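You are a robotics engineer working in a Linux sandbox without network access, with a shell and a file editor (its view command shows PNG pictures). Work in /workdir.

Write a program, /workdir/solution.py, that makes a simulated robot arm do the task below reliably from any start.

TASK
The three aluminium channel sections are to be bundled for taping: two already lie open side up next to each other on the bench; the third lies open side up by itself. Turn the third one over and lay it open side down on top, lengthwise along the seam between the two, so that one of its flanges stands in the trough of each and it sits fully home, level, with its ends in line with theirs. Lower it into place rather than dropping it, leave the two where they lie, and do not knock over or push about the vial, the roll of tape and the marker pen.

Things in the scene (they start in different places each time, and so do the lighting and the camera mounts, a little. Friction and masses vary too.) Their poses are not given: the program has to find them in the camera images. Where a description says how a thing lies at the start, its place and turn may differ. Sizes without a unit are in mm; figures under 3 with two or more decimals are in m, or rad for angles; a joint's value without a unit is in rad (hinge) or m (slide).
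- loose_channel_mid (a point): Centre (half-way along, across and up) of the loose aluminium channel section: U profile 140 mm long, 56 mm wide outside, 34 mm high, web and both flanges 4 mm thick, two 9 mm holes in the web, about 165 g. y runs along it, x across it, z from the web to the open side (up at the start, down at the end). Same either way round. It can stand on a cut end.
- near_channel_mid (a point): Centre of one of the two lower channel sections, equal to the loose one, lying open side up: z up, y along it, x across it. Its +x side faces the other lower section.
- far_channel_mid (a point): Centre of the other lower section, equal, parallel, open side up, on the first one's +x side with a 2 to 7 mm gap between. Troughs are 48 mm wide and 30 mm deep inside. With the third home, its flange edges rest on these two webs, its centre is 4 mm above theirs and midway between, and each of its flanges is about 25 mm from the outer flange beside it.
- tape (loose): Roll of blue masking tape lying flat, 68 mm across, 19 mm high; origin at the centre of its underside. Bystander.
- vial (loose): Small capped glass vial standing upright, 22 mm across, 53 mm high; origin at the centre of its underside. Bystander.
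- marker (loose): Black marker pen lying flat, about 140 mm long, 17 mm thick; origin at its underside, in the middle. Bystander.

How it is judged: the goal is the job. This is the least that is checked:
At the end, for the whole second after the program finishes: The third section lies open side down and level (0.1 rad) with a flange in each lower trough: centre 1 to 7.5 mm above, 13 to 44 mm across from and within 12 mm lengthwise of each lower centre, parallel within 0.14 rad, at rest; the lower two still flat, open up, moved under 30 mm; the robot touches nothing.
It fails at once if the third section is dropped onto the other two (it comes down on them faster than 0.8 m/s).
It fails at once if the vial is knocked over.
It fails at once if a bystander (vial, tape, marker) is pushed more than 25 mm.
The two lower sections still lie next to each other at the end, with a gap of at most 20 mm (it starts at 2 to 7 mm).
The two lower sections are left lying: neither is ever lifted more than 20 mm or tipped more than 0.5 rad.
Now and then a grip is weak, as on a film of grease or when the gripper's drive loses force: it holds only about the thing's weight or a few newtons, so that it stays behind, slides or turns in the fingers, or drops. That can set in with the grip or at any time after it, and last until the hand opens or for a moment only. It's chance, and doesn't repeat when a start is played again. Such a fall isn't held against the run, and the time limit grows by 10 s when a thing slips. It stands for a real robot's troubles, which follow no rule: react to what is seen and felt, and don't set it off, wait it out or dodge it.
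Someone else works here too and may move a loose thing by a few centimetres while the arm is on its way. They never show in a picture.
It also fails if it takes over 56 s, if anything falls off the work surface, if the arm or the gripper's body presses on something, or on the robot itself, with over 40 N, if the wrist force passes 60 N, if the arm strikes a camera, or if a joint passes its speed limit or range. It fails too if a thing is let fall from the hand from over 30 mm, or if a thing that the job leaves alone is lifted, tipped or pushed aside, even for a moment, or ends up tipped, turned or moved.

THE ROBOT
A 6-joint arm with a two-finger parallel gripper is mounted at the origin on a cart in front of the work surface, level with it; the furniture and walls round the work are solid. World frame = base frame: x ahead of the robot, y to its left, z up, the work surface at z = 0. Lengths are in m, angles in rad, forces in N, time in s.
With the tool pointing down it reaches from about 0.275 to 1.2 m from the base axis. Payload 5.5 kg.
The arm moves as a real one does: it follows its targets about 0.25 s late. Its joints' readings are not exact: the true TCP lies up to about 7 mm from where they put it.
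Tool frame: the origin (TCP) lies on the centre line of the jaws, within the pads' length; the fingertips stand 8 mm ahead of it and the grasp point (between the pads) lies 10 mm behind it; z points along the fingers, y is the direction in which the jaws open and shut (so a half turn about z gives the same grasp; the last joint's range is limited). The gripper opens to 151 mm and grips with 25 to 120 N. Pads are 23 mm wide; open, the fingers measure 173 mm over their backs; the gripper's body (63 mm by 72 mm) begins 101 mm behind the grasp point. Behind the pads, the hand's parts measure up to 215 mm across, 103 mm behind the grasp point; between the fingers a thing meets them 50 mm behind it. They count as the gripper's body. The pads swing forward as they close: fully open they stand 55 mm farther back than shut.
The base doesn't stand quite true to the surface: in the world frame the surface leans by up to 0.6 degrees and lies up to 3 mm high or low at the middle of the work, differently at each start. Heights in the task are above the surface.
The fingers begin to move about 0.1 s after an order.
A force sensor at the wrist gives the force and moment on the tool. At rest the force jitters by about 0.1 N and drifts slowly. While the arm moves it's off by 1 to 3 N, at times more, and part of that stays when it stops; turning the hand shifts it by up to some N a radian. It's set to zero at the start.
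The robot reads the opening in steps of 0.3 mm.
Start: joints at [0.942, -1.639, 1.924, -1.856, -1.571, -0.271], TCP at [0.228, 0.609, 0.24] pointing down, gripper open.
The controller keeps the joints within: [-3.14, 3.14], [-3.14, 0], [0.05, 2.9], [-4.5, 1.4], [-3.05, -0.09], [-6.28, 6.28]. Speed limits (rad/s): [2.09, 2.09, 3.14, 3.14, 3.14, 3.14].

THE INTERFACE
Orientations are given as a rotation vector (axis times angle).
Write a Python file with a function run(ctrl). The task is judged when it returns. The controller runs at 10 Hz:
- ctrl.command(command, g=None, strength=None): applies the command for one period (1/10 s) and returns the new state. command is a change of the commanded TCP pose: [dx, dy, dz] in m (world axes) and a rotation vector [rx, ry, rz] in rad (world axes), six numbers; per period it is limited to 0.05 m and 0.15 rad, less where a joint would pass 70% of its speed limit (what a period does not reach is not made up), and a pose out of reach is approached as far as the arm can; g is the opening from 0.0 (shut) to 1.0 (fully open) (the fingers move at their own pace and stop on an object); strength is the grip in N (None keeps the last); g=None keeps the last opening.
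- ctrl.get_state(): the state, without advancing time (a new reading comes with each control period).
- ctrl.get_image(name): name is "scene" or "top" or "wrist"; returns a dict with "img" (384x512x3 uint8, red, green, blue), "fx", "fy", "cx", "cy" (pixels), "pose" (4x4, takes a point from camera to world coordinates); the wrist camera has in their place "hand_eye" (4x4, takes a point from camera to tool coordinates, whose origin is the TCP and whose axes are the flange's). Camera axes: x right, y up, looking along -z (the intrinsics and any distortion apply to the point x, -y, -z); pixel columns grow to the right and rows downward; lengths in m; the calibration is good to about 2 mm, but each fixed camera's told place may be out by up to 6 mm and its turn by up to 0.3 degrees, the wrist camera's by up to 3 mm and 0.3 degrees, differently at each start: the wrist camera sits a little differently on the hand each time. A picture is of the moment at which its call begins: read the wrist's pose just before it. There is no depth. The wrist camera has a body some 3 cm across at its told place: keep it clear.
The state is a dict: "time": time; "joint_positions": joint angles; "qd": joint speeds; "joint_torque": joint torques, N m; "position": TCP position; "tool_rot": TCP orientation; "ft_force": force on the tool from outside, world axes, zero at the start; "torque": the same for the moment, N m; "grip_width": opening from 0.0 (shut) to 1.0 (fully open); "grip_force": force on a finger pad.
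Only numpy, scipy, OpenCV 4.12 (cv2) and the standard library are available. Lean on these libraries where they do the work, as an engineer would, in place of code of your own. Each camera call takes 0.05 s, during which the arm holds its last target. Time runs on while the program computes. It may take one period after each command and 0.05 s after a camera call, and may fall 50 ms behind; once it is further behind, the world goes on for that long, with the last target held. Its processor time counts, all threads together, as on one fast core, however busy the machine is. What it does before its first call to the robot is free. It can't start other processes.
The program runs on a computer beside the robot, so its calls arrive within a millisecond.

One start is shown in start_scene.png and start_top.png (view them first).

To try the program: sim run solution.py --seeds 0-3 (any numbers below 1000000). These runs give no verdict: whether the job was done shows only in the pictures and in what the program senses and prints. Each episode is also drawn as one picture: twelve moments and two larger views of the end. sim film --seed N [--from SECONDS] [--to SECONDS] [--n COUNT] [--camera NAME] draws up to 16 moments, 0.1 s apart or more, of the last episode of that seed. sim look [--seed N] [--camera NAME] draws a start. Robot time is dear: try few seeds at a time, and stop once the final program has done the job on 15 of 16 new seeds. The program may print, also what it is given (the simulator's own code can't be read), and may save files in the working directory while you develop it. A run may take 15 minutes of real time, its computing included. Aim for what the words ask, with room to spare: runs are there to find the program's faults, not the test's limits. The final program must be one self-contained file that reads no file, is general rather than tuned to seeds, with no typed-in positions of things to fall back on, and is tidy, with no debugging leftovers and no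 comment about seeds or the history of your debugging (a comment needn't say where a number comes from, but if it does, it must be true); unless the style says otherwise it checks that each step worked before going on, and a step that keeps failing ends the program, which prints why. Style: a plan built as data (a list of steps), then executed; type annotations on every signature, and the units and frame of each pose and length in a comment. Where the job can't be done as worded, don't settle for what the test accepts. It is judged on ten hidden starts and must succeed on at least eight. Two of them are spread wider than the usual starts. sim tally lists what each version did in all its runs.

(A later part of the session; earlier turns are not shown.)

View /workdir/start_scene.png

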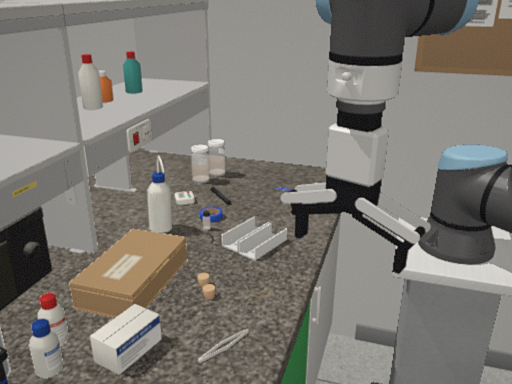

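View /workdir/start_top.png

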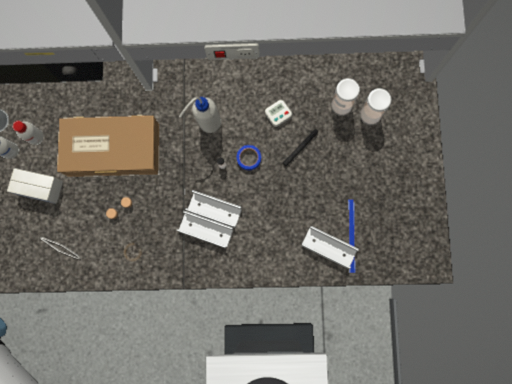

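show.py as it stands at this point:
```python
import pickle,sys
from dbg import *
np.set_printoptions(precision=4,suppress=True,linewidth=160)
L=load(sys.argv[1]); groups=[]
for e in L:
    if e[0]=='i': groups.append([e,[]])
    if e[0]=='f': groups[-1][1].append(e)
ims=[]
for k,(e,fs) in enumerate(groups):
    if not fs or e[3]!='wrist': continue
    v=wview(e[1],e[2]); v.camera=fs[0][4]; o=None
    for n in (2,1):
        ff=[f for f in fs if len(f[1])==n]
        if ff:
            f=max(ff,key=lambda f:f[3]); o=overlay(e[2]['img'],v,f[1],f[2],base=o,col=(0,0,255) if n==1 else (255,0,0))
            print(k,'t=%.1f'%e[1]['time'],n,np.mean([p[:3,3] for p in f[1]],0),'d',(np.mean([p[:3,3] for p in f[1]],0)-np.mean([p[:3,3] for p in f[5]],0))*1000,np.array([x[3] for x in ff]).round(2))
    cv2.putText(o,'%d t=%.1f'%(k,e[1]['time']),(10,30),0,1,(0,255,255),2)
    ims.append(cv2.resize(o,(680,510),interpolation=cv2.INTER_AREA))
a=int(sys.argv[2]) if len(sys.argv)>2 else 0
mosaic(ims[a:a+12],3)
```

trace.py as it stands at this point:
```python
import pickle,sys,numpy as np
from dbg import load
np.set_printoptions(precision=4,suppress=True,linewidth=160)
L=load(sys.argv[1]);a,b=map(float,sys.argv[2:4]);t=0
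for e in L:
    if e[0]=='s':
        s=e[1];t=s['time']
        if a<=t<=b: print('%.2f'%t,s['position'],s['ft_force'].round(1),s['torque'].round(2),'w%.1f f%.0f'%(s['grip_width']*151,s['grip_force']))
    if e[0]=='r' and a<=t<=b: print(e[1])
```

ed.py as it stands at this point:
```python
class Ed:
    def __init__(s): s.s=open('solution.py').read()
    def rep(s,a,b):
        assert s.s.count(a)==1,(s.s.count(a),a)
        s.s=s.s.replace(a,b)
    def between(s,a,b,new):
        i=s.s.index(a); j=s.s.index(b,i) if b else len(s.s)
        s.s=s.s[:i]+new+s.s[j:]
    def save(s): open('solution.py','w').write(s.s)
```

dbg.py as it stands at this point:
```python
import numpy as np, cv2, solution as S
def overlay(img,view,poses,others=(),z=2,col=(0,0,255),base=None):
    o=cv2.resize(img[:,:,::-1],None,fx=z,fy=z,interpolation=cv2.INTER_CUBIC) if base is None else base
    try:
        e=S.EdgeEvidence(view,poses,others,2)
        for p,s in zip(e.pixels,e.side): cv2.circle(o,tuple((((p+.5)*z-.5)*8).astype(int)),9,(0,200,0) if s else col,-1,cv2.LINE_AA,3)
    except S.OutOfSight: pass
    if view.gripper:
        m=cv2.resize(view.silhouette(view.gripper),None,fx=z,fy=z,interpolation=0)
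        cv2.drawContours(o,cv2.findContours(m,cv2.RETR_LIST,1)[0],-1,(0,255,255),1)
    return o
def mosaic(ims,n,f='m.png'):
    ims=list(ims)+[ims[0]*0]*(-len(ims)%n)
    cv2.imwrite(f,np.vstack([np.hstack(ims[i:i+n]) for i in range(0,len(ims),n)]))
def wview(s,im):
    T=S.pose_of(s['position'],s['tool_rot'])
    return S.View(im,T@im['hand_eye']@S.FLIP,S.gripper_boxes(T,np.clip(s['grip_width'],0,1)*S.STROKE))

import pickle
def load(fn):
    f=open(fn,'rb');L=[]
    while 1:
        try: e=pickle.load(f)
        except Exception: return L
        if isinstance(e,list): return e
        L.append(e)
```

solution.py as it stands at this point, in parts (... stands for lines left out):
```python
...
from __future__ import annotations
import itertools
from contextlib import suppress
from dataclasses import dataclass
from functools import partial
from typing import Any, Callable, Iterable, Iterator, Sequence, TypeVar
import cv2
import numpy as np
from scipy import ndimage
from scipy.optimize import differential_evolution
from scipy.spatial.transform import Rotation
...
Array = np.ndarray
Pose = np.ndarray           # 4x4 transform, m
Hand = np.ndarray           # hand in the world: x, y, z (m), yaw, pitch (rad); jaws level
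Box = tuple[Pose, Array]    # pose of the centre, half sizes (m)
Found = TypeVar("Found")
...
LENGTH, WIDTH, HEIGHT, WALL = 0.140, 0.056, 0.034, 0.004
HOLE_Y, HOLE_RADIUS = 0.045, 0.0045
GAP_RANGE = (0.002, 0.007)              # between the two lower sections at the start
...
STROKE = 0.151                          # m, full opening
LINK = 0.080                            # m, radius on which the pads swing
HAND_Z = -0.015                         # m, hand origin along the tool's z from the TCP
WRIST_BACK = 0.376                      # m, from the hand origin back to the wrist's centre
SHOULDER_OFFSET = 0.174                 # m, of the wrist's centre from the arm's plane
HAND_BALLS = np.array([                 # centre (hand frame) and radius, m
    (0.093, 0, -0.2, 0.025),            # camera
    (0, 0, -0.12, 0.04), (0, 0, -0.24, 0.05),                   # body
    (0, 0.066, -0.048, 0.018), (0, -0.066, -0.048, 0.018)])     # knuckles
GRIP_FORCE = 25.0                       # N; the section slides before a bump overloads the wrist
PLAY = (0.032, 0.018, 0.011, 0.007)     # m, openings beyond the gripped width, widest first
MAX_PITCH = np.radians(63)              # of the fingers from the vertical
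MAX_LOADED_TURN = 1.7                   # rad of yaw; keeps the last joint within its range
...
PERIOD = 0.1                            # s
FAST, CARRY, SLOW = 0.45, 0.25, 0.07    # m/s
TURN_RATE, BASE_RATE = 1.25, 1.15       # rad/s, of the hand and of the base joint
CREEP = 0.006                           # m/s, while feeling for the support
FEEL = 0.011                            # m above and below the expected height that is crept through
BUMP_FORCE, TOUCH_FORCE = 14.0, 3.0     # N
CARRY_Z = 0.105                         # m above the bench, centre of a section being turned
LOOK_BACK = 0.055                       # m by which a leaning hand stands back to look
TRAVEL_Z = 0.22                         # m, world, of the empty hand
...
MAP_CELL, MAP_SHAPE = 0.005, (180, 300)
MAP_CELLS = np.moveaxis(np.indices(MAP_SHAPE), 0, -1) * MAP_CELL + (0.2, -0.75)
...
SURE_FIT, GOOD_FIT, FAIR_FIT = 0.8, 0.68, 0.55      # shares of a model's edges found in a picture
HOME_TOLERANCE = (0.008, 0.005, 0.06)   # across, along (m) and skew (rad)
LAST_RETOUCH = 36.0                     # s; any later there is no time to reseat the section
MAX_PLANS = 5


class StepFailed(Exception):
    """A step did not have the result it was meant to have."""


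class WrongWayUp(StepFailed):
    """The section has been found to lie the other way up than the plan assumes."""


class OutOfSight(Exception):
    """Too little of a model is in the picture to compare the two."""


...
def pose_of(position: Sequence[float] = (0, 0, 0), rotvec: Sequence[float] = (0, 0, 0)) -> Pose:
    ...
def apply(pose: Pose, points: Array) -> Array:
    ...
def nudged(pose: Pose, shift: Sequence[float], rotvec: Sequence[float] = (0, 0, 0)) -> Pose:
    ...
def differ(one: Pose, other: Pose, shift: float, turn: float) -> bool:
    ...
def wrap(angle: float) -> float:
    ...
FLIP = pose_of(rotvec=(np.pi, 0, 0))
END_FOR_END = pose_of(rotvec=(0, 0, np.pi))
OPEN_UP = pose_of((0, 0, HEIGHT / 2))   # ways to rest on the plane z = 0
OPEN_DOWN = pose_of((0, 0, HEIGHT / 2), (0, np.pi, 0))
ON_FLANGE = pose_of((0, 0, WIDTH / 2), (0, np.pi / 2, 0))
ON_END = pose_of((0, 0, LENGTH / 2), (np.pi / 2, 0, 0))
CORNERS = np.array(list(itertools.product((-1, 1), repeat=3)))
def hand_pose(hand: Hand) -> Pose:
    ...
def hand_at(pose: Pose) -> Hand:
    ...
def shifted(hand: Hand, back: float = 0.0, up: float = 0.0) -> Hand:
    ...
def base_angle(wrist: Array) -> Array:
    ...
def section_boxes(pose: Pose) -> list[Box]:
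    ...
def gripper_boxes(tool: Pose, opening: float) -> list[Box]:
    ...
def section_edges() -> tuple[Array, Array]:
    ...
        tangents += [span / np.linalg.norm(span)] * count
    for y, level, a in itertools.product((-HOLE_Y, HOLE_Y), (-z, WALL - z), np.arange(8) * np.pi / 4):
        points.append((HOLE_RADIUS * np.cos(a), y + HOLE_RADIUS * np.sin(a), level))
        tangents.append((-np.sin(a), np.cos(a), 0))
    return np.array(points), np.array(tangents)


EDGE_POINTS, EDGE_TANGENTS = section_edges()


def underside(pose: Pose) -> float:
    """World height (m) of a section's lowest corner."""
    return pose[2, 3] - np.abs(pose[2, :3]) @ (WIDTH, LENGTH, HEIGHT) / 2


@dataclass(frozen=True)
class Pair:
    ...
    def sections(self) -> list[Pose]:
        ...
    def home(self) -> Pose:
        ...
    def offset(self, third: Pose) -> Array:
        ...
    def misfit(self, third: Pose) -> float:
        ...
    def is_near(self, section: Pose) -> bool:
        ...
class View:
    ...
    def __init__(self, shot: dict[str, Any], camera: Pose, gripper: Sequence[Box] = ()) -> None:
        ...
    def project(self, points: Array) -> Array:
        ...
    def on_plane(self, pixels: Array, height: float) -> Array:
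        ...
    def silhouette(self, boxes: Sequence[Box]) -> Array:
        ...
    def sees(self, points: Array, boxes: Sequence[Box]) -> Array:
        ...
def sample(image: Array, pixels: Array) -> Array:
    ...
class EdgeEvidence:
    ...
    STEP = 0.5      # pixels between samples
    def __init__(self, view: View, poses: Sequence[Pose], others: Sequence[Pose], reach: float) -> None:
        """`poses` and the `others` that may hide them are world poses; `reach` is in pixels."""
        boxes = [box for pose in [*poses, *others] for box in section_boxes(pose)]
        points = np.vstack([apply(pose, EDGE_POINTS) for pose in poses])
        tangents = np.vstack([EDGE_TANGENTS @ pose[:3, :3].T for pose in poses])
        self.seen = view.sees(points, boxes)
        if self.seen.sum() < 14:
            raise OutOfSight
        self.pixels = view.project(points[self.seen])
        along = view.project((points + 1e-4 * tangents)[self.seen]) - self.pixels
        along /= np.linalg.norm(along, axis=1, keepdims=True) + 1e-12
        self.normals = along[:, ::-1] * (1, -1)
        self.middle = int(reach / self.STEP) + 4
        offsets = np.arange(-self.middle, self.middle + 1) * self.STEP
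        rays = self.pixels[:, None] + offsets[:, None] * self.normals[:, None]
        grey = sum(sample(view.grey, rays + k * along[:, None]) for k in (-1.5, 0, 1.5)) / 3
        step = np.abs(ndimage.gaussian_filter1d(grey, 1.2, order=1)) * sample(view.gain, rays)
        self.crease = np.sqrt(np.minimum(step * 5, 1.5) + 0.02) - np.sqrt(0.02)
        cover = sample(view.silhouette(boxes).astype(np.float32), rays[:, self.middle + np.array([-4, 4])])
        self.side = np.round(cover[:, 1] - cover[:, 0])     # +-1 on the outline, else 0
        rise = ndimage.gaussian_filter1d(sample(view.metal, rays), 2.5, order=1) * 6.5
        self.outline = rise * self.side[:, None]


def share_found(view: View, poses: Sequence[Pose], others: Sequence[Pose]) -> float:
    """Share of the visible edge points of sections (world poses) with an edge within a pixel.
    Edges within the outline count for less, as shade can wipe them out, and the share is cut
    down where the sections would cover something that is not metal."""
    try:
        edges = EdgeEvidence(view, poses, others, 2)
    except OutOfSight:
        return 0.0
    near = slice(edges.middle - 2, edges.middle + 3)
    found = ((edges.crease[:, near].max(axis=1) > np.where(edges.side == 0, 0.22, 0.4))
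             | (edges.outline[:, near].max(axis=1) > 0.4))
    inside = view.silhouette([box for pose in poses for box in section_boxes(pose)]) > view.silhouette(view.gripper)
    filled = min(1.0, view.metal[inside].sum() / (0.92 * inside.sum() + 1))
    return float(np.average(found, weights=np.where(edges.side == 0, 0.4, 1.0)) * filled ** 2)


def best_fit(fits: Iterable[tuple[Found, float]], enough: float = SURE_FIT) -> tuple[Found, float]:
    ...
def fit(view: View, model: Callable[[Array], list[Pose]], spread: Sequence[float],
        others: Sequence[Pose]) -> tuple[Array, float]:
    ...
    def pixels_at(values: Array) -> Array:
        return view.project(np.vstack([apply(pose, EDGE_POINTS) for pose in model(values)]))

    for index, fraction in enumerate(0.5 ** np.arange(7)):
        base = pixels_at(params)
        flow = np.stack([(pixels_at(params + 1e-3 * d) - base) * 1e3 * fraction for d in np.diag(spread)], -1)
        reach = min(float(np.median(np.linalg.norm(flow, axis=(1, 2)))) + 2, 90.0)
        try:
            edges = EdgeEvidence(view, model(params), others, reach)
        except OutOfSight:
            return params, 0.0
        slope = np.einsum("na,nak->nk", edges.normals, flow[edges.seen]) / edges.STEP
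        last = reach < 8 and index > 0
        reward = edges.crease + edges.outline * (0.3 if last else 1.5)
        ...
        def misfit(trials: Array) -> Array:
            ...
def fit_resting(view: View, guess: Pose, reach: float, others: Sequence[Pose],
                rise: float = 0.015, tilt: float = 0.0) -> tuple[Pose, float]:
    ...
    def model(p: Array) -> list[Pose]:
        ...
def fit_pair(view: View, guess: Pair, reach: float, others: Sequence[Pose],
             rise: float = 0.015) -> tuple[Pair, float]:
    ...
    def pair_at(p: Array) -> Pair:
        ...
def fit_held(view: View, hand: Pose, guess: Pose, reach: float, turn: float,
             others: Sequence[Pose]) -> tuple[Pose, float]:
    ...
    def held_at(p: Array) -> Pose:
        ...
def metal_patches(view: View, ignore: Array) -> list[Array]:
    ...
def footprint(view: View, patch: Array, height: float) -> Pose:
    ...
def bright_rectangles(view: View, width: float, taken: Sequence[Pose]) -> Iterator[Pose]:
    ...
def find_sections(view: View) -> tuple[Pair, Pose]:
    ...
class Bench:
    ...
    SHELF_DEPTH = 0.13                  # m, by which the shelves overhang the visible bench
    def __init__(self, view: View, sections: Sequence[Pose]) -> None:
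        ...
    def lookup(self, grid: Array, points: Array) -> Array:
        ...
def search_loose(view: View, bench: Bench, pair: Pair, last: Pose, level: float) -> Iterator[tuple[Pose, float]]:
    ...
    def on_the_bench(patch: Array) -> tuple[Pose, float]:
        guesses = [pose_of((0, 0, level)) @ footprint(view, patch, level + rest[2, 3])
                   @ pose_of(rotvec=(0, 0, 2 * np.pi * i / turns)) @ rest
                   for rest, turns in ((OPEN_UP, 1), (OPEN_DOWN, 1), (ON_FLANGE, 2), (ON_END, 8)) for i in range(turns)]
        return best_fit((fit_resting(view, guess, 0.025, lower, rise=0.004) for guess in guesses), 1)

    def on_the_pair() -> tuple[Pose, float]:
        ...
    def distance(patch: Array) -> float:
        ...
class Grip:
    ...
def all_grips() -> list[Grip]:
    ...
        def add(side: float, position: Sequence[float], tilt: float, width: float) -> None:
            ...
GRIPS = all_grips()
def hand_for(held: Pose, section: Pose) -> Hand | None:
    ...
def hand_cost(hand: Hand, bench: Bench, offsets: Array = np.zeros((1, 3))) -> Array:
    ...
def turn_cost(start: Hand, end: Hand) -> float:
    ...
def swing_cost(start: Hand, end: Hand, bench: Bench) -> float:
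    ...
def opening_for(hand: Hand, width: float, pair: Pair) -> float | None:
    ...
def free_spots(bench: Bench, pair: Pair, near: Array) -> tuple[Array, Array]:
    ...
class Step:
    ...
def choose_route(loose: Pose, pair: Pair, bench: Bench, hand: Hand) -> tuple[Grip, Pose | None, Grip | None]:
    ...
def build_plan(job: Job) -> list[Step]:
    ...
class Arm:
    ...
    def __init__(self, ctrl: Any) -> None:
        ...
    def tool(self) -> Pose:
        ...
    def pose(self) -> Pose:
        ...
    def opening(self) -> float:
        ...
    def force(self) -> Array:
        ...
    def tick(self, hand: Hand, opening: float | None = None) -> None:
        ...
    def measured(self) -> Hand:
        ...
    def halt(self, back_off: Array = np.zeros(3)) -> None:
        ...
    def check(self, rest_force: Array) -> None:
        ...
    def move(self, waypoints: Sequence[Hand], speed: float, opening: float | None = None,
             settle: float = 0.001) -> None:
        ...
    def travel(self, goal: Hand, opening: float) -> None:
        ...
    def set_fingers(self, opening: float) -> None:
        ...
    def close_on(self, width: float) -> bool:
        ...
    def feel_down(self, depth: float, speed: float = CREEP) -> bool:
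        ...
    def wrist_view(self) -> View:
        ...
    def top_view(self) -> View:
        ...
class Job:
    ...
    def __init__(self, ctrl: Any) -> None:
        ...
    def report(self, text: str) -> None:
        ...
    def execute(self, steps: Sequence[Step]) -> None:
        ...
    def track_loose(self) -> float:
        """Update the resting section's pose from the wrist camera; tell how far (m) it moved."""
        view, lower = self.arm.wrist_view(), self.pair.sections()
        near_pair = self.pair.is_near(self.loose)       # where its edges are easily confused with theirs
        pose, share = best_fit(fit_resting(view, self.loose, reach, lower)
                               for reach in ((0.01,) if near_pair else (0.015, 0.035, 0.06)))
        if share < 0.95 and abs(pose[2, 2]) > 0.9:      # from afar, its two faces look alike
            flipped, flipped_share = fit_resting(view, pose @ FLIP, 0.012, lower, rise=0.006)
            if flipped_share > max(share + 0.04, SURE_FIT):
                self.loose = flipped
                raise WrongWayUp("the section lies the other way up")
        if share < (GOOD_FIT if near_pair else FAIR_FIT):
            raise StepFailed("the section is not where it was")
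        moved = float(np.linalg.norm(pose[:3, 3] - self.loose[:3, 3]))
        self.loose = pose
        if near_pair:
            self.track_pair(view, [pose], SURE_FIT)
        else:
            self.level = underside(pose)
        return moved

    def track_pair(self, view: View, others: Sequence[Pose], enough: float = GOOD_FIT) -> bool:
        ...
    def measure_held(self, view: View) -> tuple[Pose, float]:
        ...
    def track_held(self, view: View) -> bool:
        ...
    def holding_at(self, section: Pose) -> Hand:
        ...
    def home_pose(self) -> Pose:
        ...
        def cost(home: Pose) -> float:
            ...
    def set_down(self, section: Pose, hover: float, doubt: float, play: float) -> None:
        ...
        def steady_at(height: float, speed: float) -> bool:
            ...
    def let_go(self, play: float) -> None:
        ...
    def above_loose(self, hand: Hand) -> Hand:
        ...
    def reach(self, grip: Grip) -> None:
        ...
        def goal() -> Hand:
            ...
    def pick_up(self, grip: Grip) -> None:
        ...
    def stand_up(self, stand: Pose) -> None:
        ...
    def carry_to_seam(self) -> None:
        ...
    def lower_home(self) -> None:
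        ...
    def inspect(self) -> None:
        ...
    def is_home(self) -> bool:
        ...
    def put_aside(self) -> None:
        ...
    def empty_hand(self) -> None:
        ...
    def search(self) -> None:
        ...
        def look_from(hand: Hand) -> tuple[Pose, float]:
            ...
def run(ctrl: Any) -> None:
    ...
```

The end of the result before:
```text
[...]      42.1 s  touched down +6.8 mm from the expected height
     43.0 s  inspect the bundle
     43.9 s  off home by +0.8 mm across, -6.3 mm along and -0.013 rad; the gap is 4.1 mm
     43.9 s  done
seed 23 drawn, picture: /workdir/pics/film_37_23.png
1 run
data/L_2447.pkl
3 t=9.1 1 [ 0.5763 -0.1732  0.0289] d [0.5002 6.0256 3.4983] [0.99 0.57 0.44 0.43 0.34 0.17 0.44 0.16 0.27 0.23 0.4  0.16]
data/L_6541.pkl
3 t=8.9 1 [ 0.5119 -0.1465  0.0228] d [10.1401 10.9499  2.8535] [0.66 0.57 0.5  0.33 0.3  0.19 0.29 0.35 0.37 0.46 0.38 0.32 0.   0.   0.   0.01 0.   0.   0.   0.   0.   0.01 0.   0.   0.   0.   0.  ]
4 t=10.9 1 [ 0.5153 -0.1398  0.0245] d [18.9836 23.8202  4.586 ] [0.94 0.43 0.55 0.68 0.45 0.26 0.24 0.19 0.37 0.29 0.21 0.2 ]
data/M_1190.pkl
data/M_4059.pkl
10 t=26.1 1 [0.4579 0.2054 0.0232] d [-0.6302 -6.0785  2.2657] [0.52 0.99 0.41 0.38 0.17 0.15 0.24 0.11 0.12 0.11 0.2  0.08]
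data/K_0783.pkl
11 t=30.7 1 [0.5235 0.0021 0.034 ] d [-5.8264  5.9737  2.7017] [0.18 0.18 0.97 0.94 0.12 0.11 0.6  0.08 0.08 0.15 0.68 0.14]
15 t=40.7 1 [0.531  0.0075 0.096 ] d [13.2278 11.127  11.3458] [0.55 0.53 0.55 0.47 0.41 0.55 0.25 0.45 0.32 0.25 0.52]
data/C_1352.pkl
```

```bash
cd /workdir; python3 show.py data/K_0783.pkl 9 | tail -9; cp m.png m1.png; python3 show.py data/L_6541.pkl 2 >/dev/null; cp m.png m2.png;  python3 show.py data/C_1352.pkl 7 | tail -14; python3 -c "
import cv2,numpy as np
cv2.imwrite('m1.png',np.vstack([cv2.imread('m1.png')[:1530],cv2.imread('m2.png')[:510]]))"; python3 trace.py data/K_0783.pkl 35.5 40.7 | awk 'NR%3==0'
```

View /workdir/m1.png

View /workdir/m.png

```text
12 t=32.4 1 [0.525  0.0017 0.0316] d [ 1.5015 -0.3417 -2.3776] [0.89]
13 t=33.4 1 [0.5261 0.0008 0.031 ] d [ 1.141  -0.9346 -0.59  ] [0.78 0.79 0.79]
14 t=37.0 1 [0.5263 0.0009 0.1051] d [-7.9128  6.8385 -1.9863] [0.69 0.69 0.69 0.69 0.69 0.69]
15 t=40.7 1 [0.531  0.0075 0.096 ] d [13.2278 11.127  11.3458] [0.55 0.53 0.55 0.47 0.41 0.55 0.25 0.45 0.32 0.25 0.52]
16 t=41.5 1 [0.5236 0.0021 0.1026] d [ 0.0869  0.0347 -0.2452] [0.57 0.55 0.57 0.48 0.55]
17 t=49.5 2 [0.439  0.2106 0.0202] d [ 0.8849  0.9731 -2.806 ] [0.95]
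17 t=49.5 1 [0.5439 0.0232 0.0755] d [14.2753 12.2863  2.5004] [0.26 0.25 0.69 0.72 0.14 0.14 1.  ]
18 t=52.6 1 [0.5437 0.0205 0.0742] d [-0.1634 -2.6768 -1.3034] [0.93]
19 t=53.3 1 [0.5436 0.0208 0.074 ] d [-0.0798  0.2989 -0.2051] [0.91]
10 t=24.6 1 [ 0.5907 -0.2125  0.1038] d [-0.7875 -1.1952 14.8512] [0.78 0.84 0.87 0.7  0.83]
11 t=27.9 2 [ 0.5974 -0.158   0.0321] d [0.9699 6.1689 4.4847] [0.75 0.76 0.75]
11 t=27.9 1 [ 0.5942 -0.178   0.0347] d [ 0.3881 -0.0343 -0.0198] [0.93 0.93]
12 t=29.3 2 [ 0.5973 -0.1611  0.0316] d [0.887  3.0163 3.9669] [1.]
12 t=29.3 1 [ 0.594  -0.1807  0.033 ] d [-0.1212 -2.7333 -1.6832] [0.93 0.46]
13 t=30.3 2 [ 0.5972 -0.1614  0.0294] d [-0.1324 -0.2395 -2.1718] [0.99]
13 t=30.3 1 [ 0.5939 -0.1806  0.0318] d [-0.1656  0.1346 -1.1615] [0.72 0.45]
14 t=36.4 1 [ 0.5939 -0.1802  0.1102] d [-0.2119 -4.1696 -0.2969] [0.66 0.66 0.66 0.67 0.66 0.66]
15 t=36.9 1 [ 0.5936 -0.1799  0.1127] d [-0.059   0.5363  0.3879] [0.71 0.71 0.71 0.7  0.7 ]
16 t=37.9 2 [ 0.5973 -0.1615  0.0292] d [ 0.1121 -0.1646 -0.171 ] [0.99]
16 t=37.9 1 [ 0.5952 -0.2134  0.1008] d [ 0.1231 -0.2142 -1.07  ] [0.65 0.65 0.68 0.65 0.69]
17 t=39.0 1 [ 0.5976 -0.1564  0.0814] d [0.3378 1.6268 1.8942] [0.65 0.68 0.88 0.91 0.91]
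20 t=43.9 2 [ 0.597  -0.162   0.0286] d [-0.2597 -0.4591 -0.677 ] [1.]
20 t=43.9 1 [ 0.5961 -0.1683  0.0332] d [-1.5095 -6.4919  0.6138] [0.88]
35.77 [ 0.5337 -0.0056  0.0447] [-0.7  0.   2.3] [ 1.09  1.37 -0.06] w33.2 f25
36.08 [ 0.5337 -0.0056  0.0447] [-0.7  0.   2.2] [ 1.08  1.37 -0.07] w33.2 f25
36.38 [ 0.5335 -0.0055  0.0553] [-0.8 -0.4 -1.3] [ 1.68  2.02 -0.01] w33.2 f25
36.67 [ 0.5347 -0.0055  0.1012] [ 0.2 -1.2 -1.9] [1.47 1.75 0.  ] w33.2 f25
36.98 [ 0.5337 -0.0055  0.119 ] [ 0.2 -0.2 -0.9] [ 1.53  1.85 -0.  ] w33.2 f25
37.41 [ 0.533  -0.0059  0.121 ] [-0.8 -0.1 -1.4] [ 1.55  1.88 -0.05] w33.2 f25
37.71 [ 0.5283 -0.0098  0.1185] [-0.2  0.3 -1.7] [ 1.92  1.48 -0.04] w33.2 f25
38.01 [ 0.5219 -0.0143  0.1175] [ 0.5  0.1 -0.7] [ 2.33  0.7  -0.03] w33.2 f25
38.31 [ 0.5149 -0.0182  0.1182] [ 0.3  0.6 -1.8] [ 2.42 -0.2  -0.01] w33.2 f25
38.61 [ 0.5064 -0.0214  0.119 ] [ 0.2 -0.7 -1.5] [ 2.22 -1.15  0.03] w33.2 f25
38.91 [ 0.4997 -0.0221  0.1165] [ 1.7 -0.3 -1.7] [ 1.59 -1.52  0.05] w33.2 f25
39.21 [ 0.4989 -0.0188  0.1072] [ 2.4 -0.6 -1.5] [ 0.64 -0.77 -0.  ] w33.2 f25
39.51 [ 0.5015 -0.0138  0.0985] [-0.5 -0.2 -2.4] [-0.39  0.23  0.02] w33.2 f25
39.81 [ 0.5037 -0.0071  0.0911] [-0.7 -0.5 -0.9] [-1.37  1.19  0.03] w33.2 f25
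40.11 [ 0.5092 -0.0048  0.0901] [-1.7 -0.1 -1.5] [-2.11  1.98  0.02] w33.2 f25
40.41 [ 0.513  -0.0074  0.093 ] [-0.2 -0.3 -1.1] [-2.1   2.07  0.01] w33.2 f25
```

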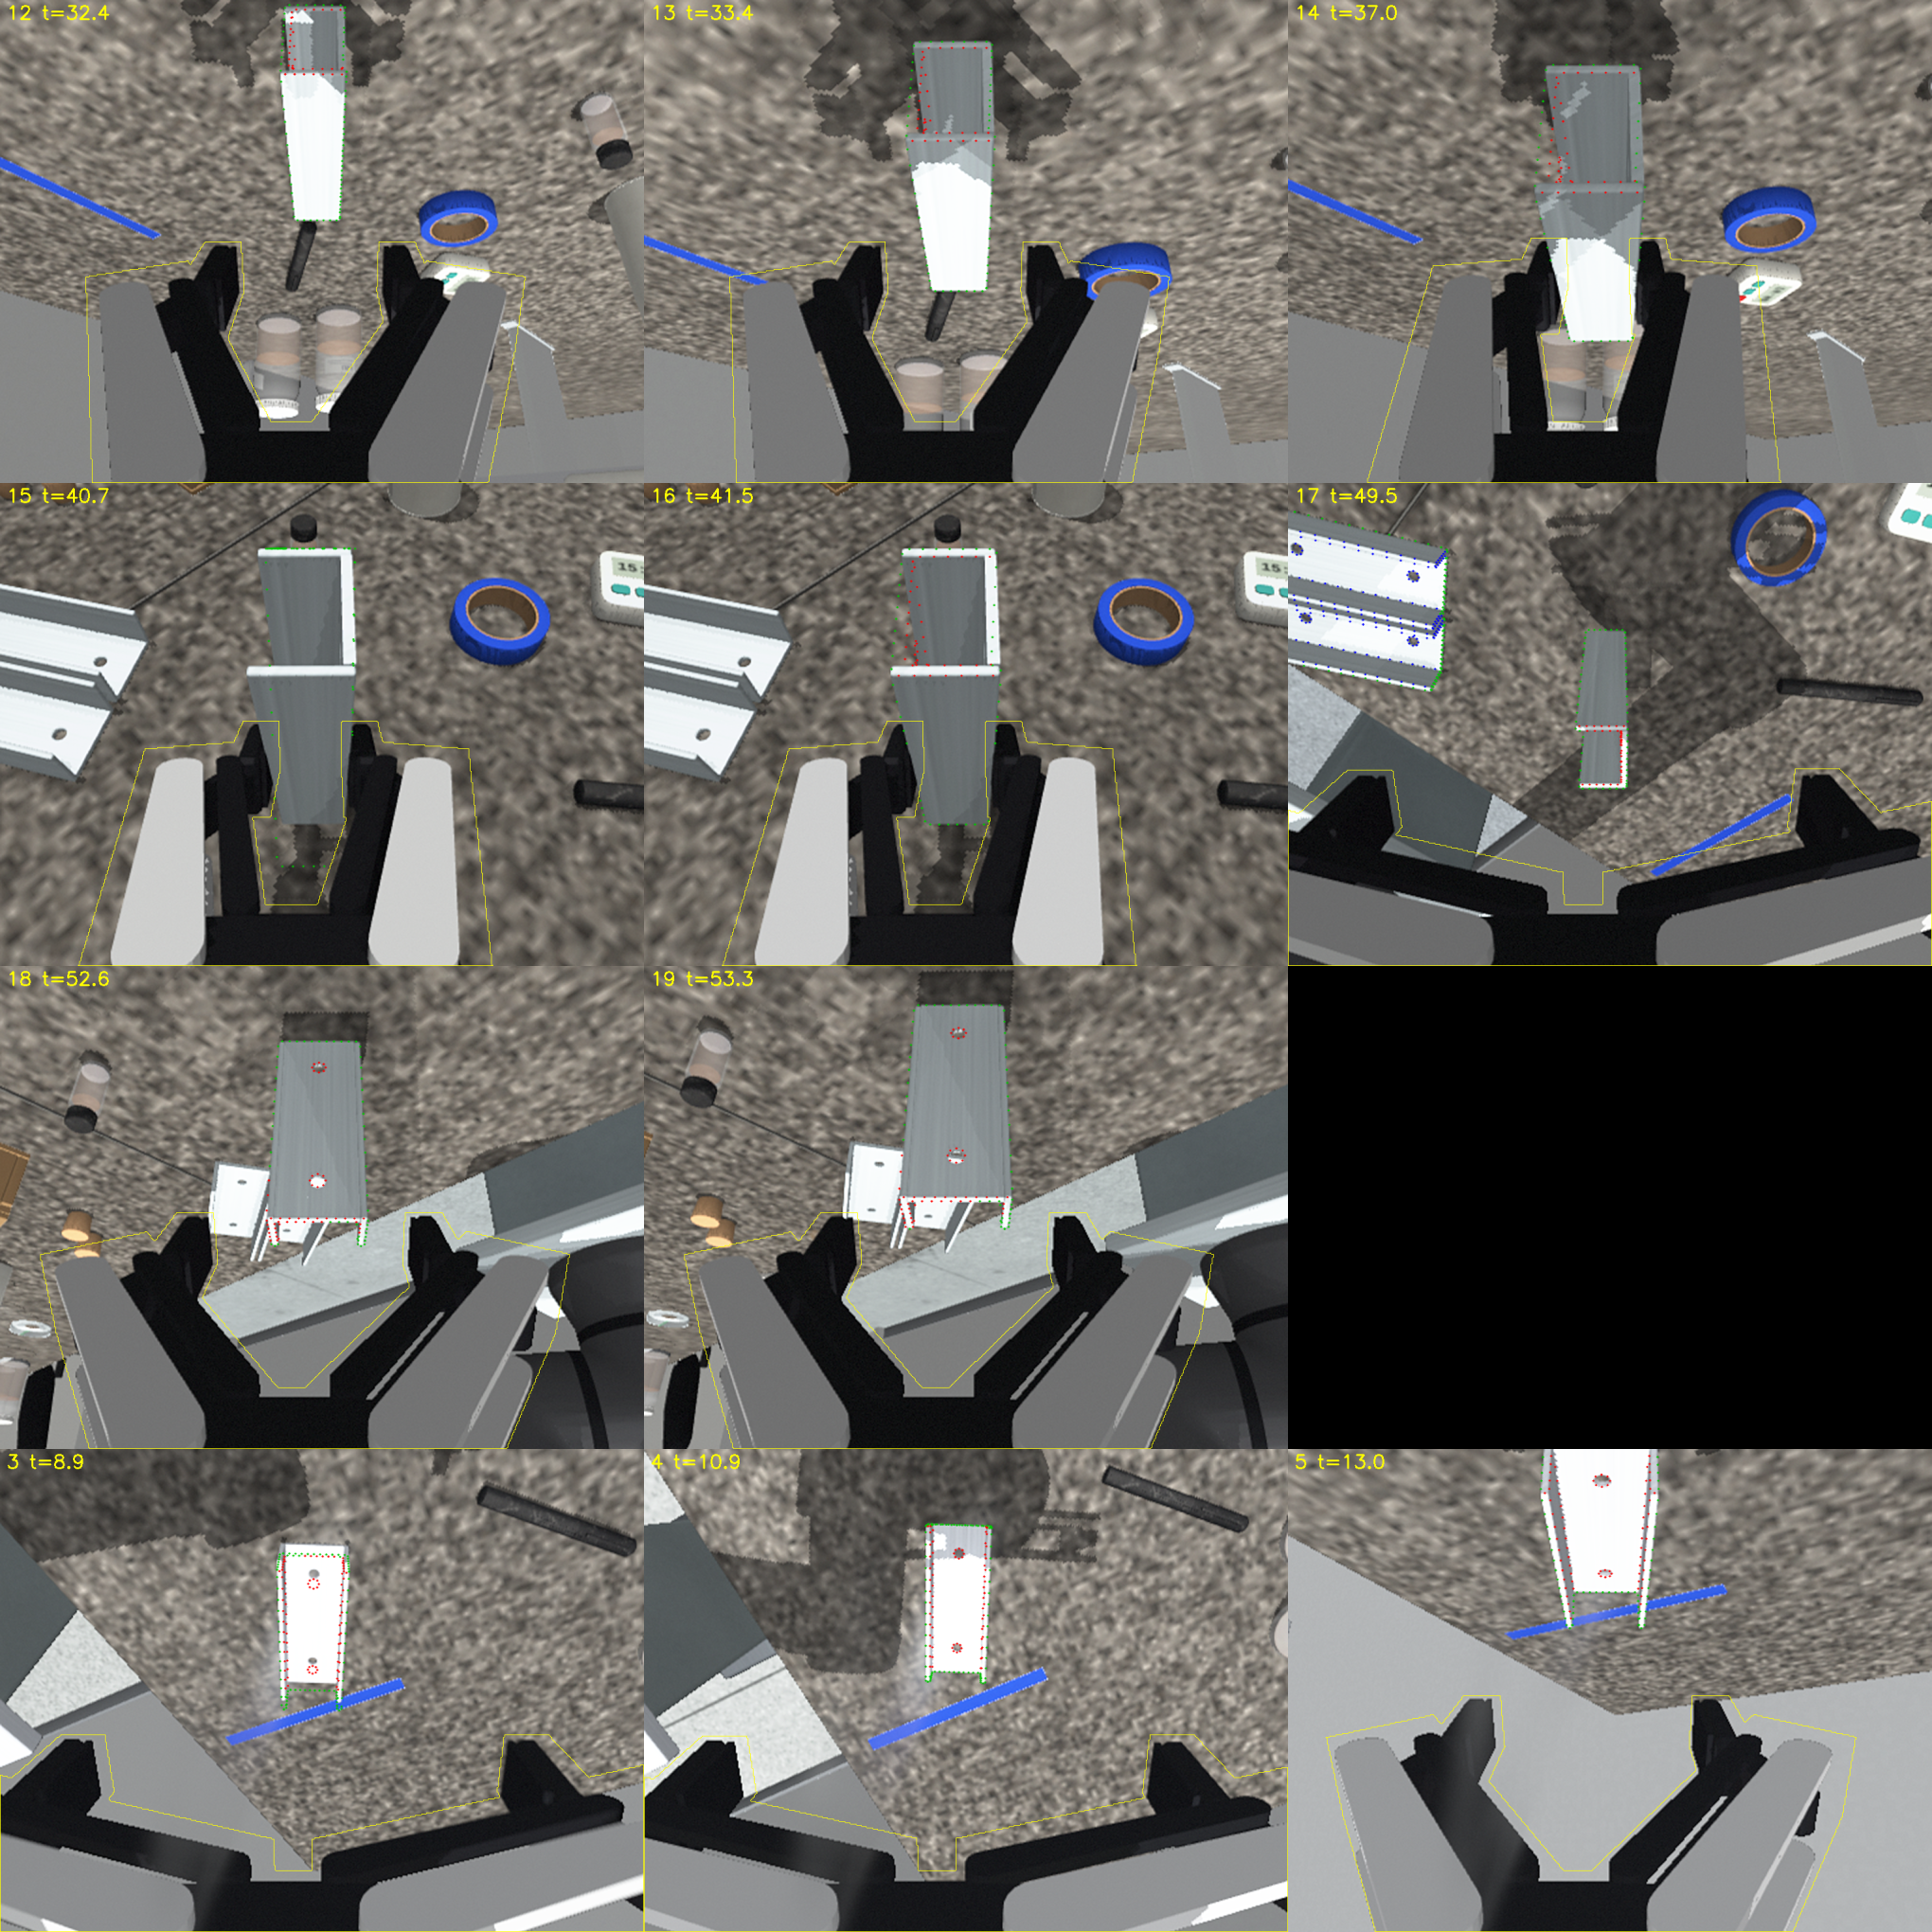

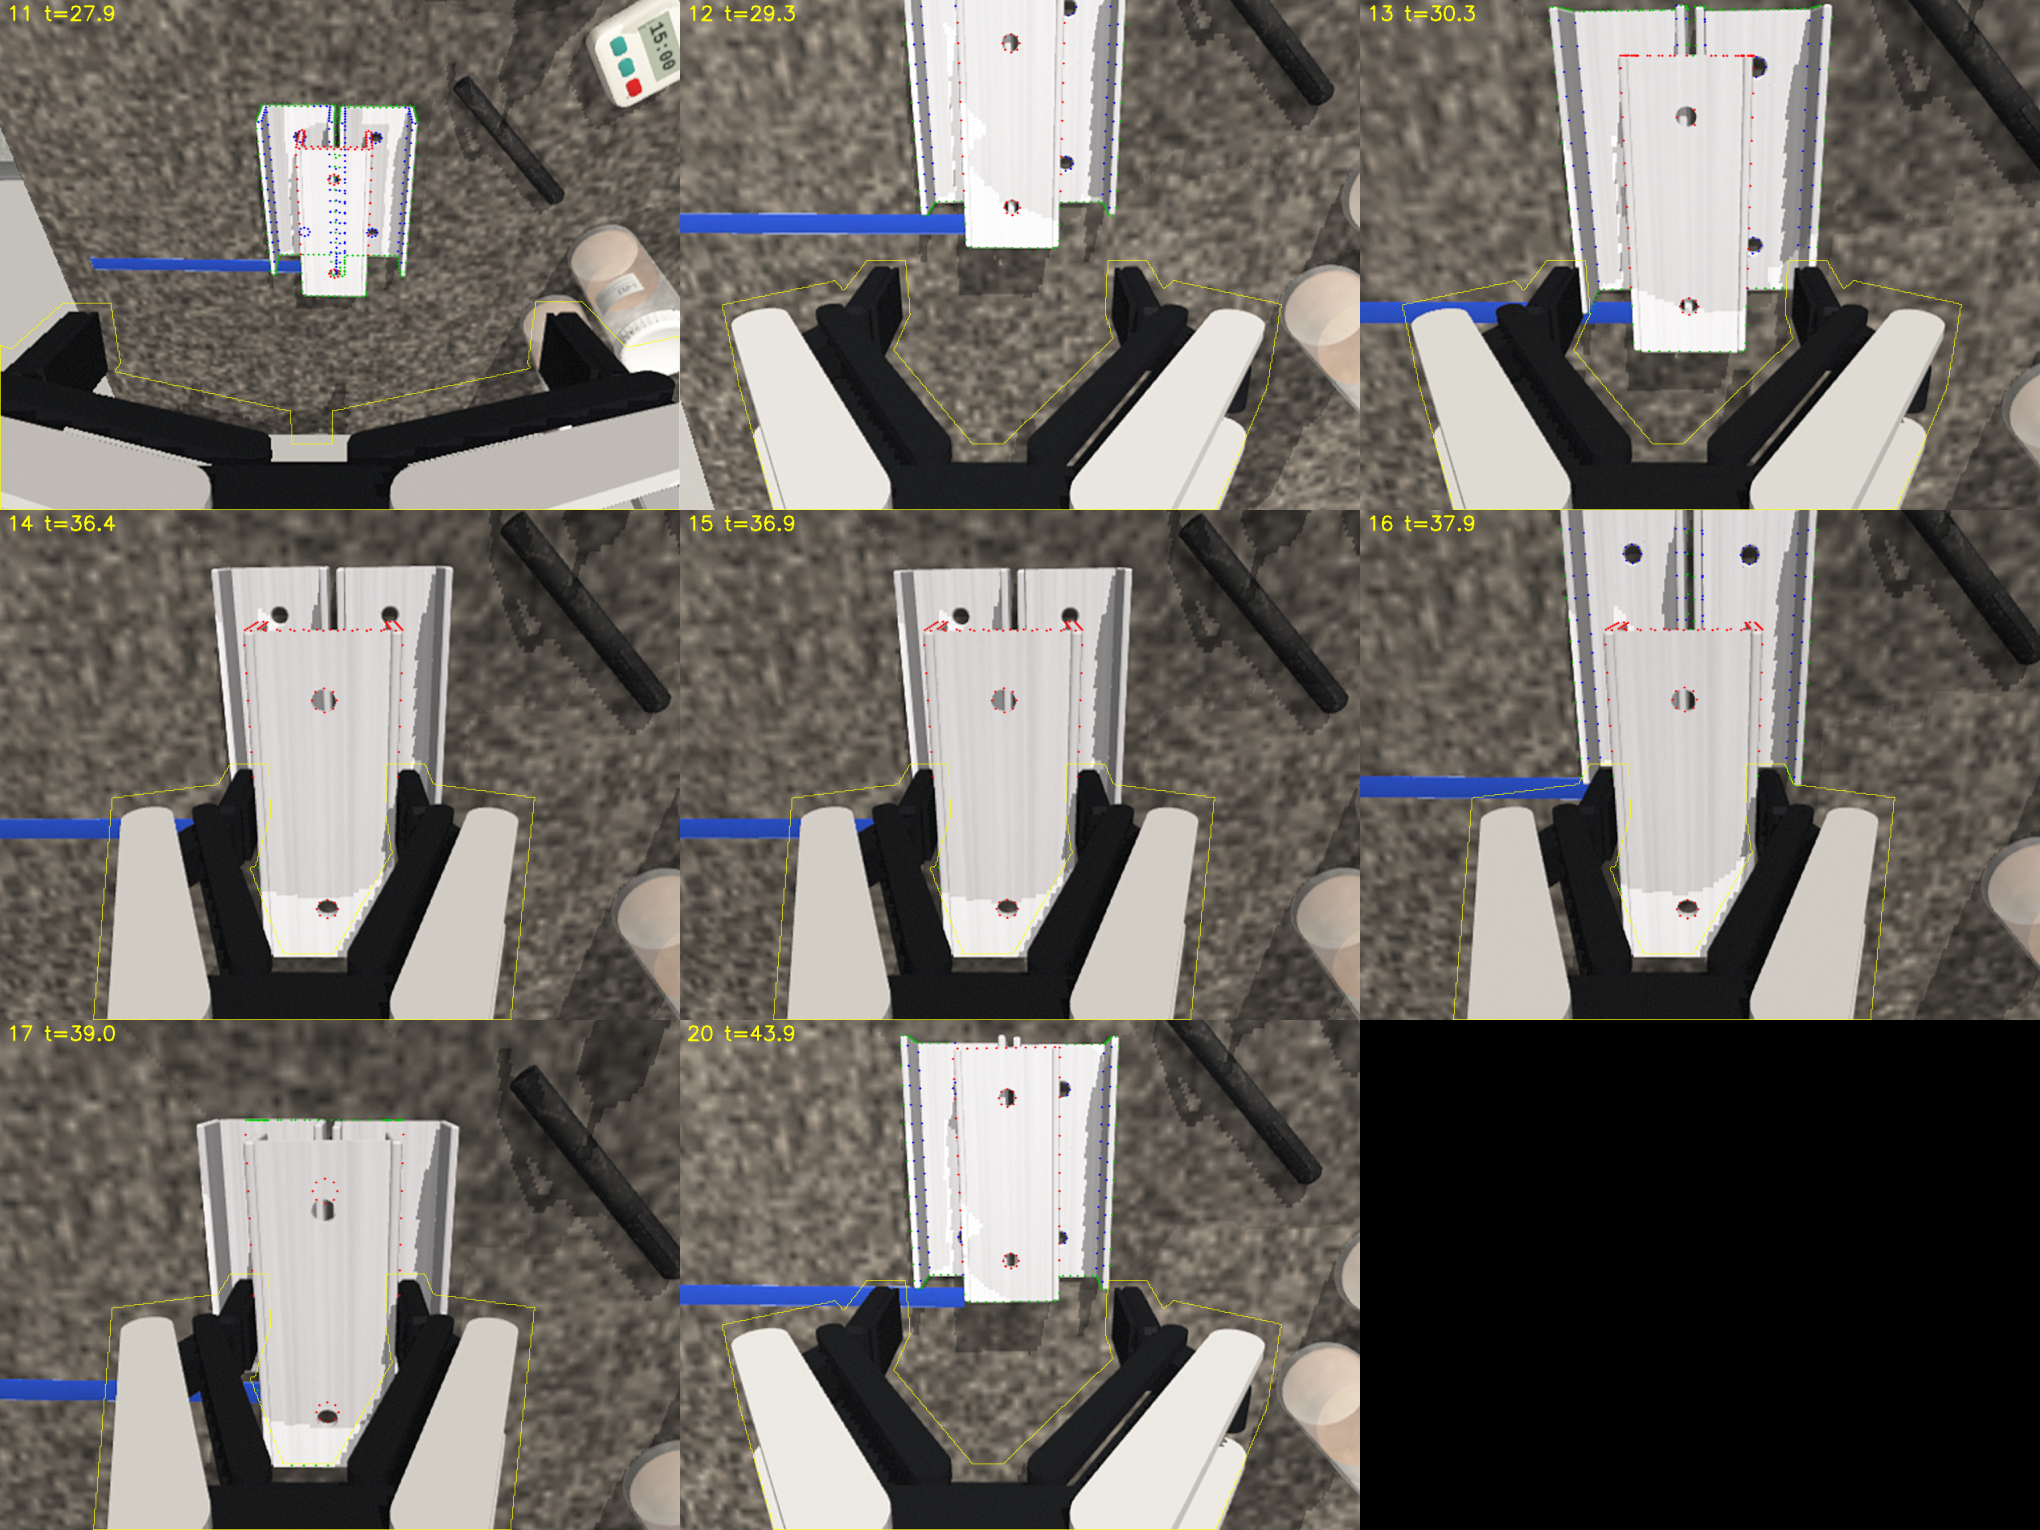

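```bash
cd /workdir; python3 - <<'E'
from ed import Ed
e=Ed()
e.rep("if share < 0.95 and abs(pose[2, 2]) > 0.9:      # from afar, its two faces look alike","if share < 0.95:                                # from afar, its two faces look alike")
e.s=e.s.replace("WrongWayUp","FacesAway").replace("the section lies the other way up","the section faces the other way").replace("to lie the other way up than the plan assumes","to face the other way than the plan assumes")
e.rep('''        return best_fit((fit_resting(view, guess, 0.025, lower, rise=0.004) for guess in guesses), 1)
''','''        found = best_fit((fit_resting(view, guess, 0.025, lower, rise=0.004) for guess in guesses), 1)
        return found if found[1] > 0.9 else best_fit([found, fit_resting(view, found[0], 0.02, lower, rise=0.003)], 1)
''')
e.rep('''EDGE_POINTS, EDGE_TANGENTS = section_edges()
''','''EDGE_POINTS, EDGE_TANGENTS = section_edges()
ON_HOLE = np.hypot(EDGE_POINTS[:, 0], np.abs(EDGE_POINTS[:, 1]) - HOLE_Y) < 2 * HOLE_RADIUS
''')
e.rep('''        self.pixels = view.project(points[self.seen])
''','''        self.hole = np.tile(ON_HOLE, len(poses))[self.seen]
        self.pixels = view.project(points[self.seen])
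''')
e.rep("reward = edges.crease + edges.outline","reward = edges.crease * (1 + edges.hole[:, None]) + edges.outline")
e.between("    Edges within the outline count","    try:",'''    Edges within the outline count for less, as shade can wipe them out; a hole that is found counts
    for more. The share is cut down where the sections would cover something that is not metal."""
''')
e.rep('''    return float(np.average(found, weights=np.where(edges.side == 0, 0.4, 1.0)) * filled ** 2)''','''    weights = np.select([edges.hole & found, edges.side == 0], [1.5, 0.4], 1.0)
    return float(np.average(found, weights=weights) * filled ** 2)''')
e.save()
E
python3 a7.py
cat > a9.py <<'E'
# replay: false shifts on every in-hand picture, false flips on every resting look, searches
import glob
from dbg import *
from scipy.spatial.transform import Rotation as R
np.set_printoptions(precision=3,suppress=True,linewidth=170)
class A:
    def pose(s): return s.p
n=m=0;U=[]
for fn in sorted(glob.glob('data/[cCLMBGK]_*.pkl')):
    L=load(fn); G=[];step=''
    for e in L:
        if e[0]=='r' and not e[1].startswith(('the','touch')): step=e[1]
        if e[0]=='i': G.append([e,[],step])
        if e[0]=='f': G[-1][1].append(e)
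    v0=S.View(G[0][0][2],G[0][0][2]['pose']@S.FLIP); P,lo=S.find_sections(v0); B=S.Bench(v0,[lo,*P.sections()]); held=None; cam=None; level=0; last=lo
    for k,(e,fs,step) in enumerate(G):
        if e[3]!='wrist': continue
        v=wview(e[1],e[2]); hand=S.pose_of(e[1]['position'],e[1]['tool_rot'])@S.pose_of((0,0,S.HAND_Z))
        if fs: cam=np.linalg.inv(hand)@fs[0][4]
        v.camera=hand@cam
        J=S.Job.__new__(S.Job); J.arm=A(); J.arm.p=hand; J.arm.wrist_view=lambda:v; J.report=lambda t:0; J.pair=P; J.loose=S.pose_of((0,0,5))
        ones=[f for f in fs if len(f[1])==1]
        if [f for f in fs if len(f[1])==2] and not step.startswith('look'): J.track_pair(v,[f for f in fs if len(f[1])==2][0][2]); P=J.pair
        if step.startswith('grip'):
            held,_=S.fit_held(v,hand,np.linalg.inv(hand)@ones[0][1][0],.002,.005,P.sections()); held=S.nudged(held,(0,0,0)); first=True
        elif step.startswith(('stand','bring','lower')) and held is not None and e[1]['grip_force']>10:
            if first: held=S.nudged(held,(0,-held[1,3],0)) if fs else held; first=not fs
            J.held=held; n+=1; U.append(S.share_found(v,[hand@held],P.sections()))
            try:
                if J.track_held(v): print(fn,k,step,'SHIFT',(J.held-held)[:3,3]*1000,U[-1])
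            except S.StepFailed as x: print(fn,k,step,x,U[-1])
        elif step.startswith('reach') and ones:
            J.loose=last=max(ones,key=lambda f:f[3])[1][0]; m+=1; J.level=level
            try: J.track_loose(); level=J.level
            except S.StepFailed as x: print(fn,k,step,x)
        elif step.startswith('look'):
            t=max(ones,key=lambda f:f[3])[1][0]; J.track_pair(v,[],.8)
            p,s=S.best_fit(S.search_loose(v,B,J.pair,t,level)); print(fn,k,'search %.2f'%s,(p-t)[:3,3]*1000,p[2,:3].round(1),t[2,:3].round(1))
print(n,m,np.percentile(U,[0,5,25,50]))
E
python3 a9.py
```

```text
data/c_0567.pkl 6 rest 1 26 [7.74 0.1  0.56 1.  ]
data/c_0567.pkl 6 rest 2 38 [3.21 0.11 0.76 1.  ]
data/c_0567.pkl 6 rest 3 43 [3.46 0.11 0.75 1.  ]
data/c_0567.pkl 7 rest 1 44 [4.47 0.12 0.65 1.  ]
data/c_0567.pkl 7 rest 2 41 [0. 0. 0. 0.]
data/c_0567.pkl 10 held1 1 19 [25.79  0.84  0.73  1.  ]
data/c_0567.pkl 10 held1 3 38 [15.59  0.21  0.63  1.  ]
data/c_0567.pkl 12 held1 2 16 [4.74 0.09 0.93 1.  ]
data/c_0676.pkl 3 held0 3 38 [0. 0. 0. 0.]
data/c_2370.pkl 7 rest 1 34 [6.66 0.03 0.96 1.  ]
data/c_2370.pkl 10 held1 2 17 [5.79 0.08 0.9  1.  ]
data/c_2370.pkl 10 pair 1 32 [32.36  0.03  0.02  0.  ]
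data/c_2370.pkl 10 pair 3 29 [29.12  0.06  0.06  0.  ]
data/c_2673.pkl 7 rest 1 21 [2.01 0.13 0.84 1.  ]
data/c_2673.pkl 8 held1 3 14 [11.69  0.2   0.92  1.  ]
data/c_3715.pkl 10 held1 1 37 [7.85 0.02 0.89 1.  ]
data/c_3715.pkl 10 pair 2 36 [6.44 0.02 0.85 1.  ]
data/c_3715.pkl 11 held1 1 17 [10.13  0.02  0.89  1.  ]
rest 80 [0.6  1.89] [0.76 0.99]
held0 48 [0.22 0.62] [0.78 0.91]
held1 44 [0.53 7.24] [0.8  0.94]
pair 40 [1.51 3.41] [0.8  0.99]
data/B_2838.pkl 9 search 1.00 [ 0.004  0.03  -2.597] [-0.  0. -1.] [-0.  0. -1.]
data/B_7708.pkl 9 search 1.00 [ 0.243  0.166 -1.116] [-0.  0. -1.] [-0.  0. -1.]
data/C_1166.pkl 11 search 0.86 [-0.045 -0.485  0.629] [-0.  0. -1.] [ 0.  0. -1.]
data/C_1352.pkl 11 search 0.95 [-0.355 -0.603 -1.214] [-0. -0. -1.] [-0. -0. -1.]
data/C_1352.pkl 17 lower it home SHIFT [ 6.364 -0.01  -4.156] 0.7274549098196393
data/C_1352.pkl 18 lower it home SHIFT [ 6.112 -0.175 -3.559] 0.7344398340248964
data/C_1352.pkl 19 lower it home SHIFT [ 5.529  0.275 -1.509] 0.7226890756302522
data/C_6001.pkl 9 bring it over the seam, open side down SHIFT [-3.26  -0.185  3.674] 0.7647058823529411
data/C_6001.pkl 11 search 0.86 [-0.002 -0.01   0.909] [-0.  0. -1.] [-0.  0. -1.]
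data/G_2831.pkl 6 search 0.94 [ 0.26  -0.303 -1.839] [0. 1. 0.] [0. 1. 0.]
data/K_0783.pkl 8 stand it on its end the section cannot be made out in the hand 0.016269222014052183
data/K_0783.pkl 9 stand it on its end the section cannot be made out in the hand 0.01517995827757086
data/K_0783.pkl 10 stand it on its end the section cannot be made out in the hand 0.015137599918105853
data/K_0783.pkl 11 search 0.98 [-0.084  0.046  0.396] [-1.  0.  0.] [-1.  0.  0.]
data/K_0783.pkl 12 reach for the section the section faces the other way
data/K_0783.pkl 13 reach for the section the section faces the other way
data/K_0783.pkl 15 stand it on its end the section cannot be made out in the hand 0.5480308818997176
data/K_0783.pkl 17 search 1.00 [0.262 0.22  0.031] [0. 1. 0.] [0. 1. 0.]
data/K_2447.pkl 3 search 0.93 [0.153 0.105 1.55 ] [0. 0. 1.] [-0.  0. -1.]
data/K_2447.pkl 4 reach for the section the section faces the other way
data/K_2447.pkl 5 reach for the section the section faces the other way
data/K_2447.pkl 6 reach for the section the section faces the other way
data/K_2447.pkl 9 search 0.96 [ 0.375 -0.865 19.33 ] [0. 0. 1.] [-0.  0. -1.]
data/K_2447.pkl 10 reach for the section the section faces the other way
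data/K_2447.pkl 11 reach for the section the section faces the other way
data/K_2447.pkl 12 reach for the section the section faces the other way
data/K_2447.pkl 15 search 0.99 [ 0.344  0.095 -1.49 ] [0. 0. 1.] [0. 0. 1.]
data/K_2447.pkl 23 stand it on its end the section cannot be made out in the hand 0.016117468852534525
data/L_2447.pkl 3 search 1.00 [ 0.164 -0.34  -0.657] [0. 0. 1.] [0. 0. 1.]
data/L_6541.pkl 3 search 0.99 [4.879 8.571 0.905] [0. 0. 1.] [0. 0. 1.]
data/L_6541.pkl 4 search 0.93 [ 0.216  0.213 -0.155] [0. 0. 1.] [0. 0. 1.]
data/M_1190.pkl 10 search 1.00 [-0.044 -0.533 -0.99 ] [-0.  0. -1.] [-0.  0. -1.]
data/M_4059.pkl 10 search 1.00 [-0.211 -0.612  0.071] [-0.  0. -1.] [-0.  0. -1.]
108 94 [0.015 0.724 0.867 0.968]
```

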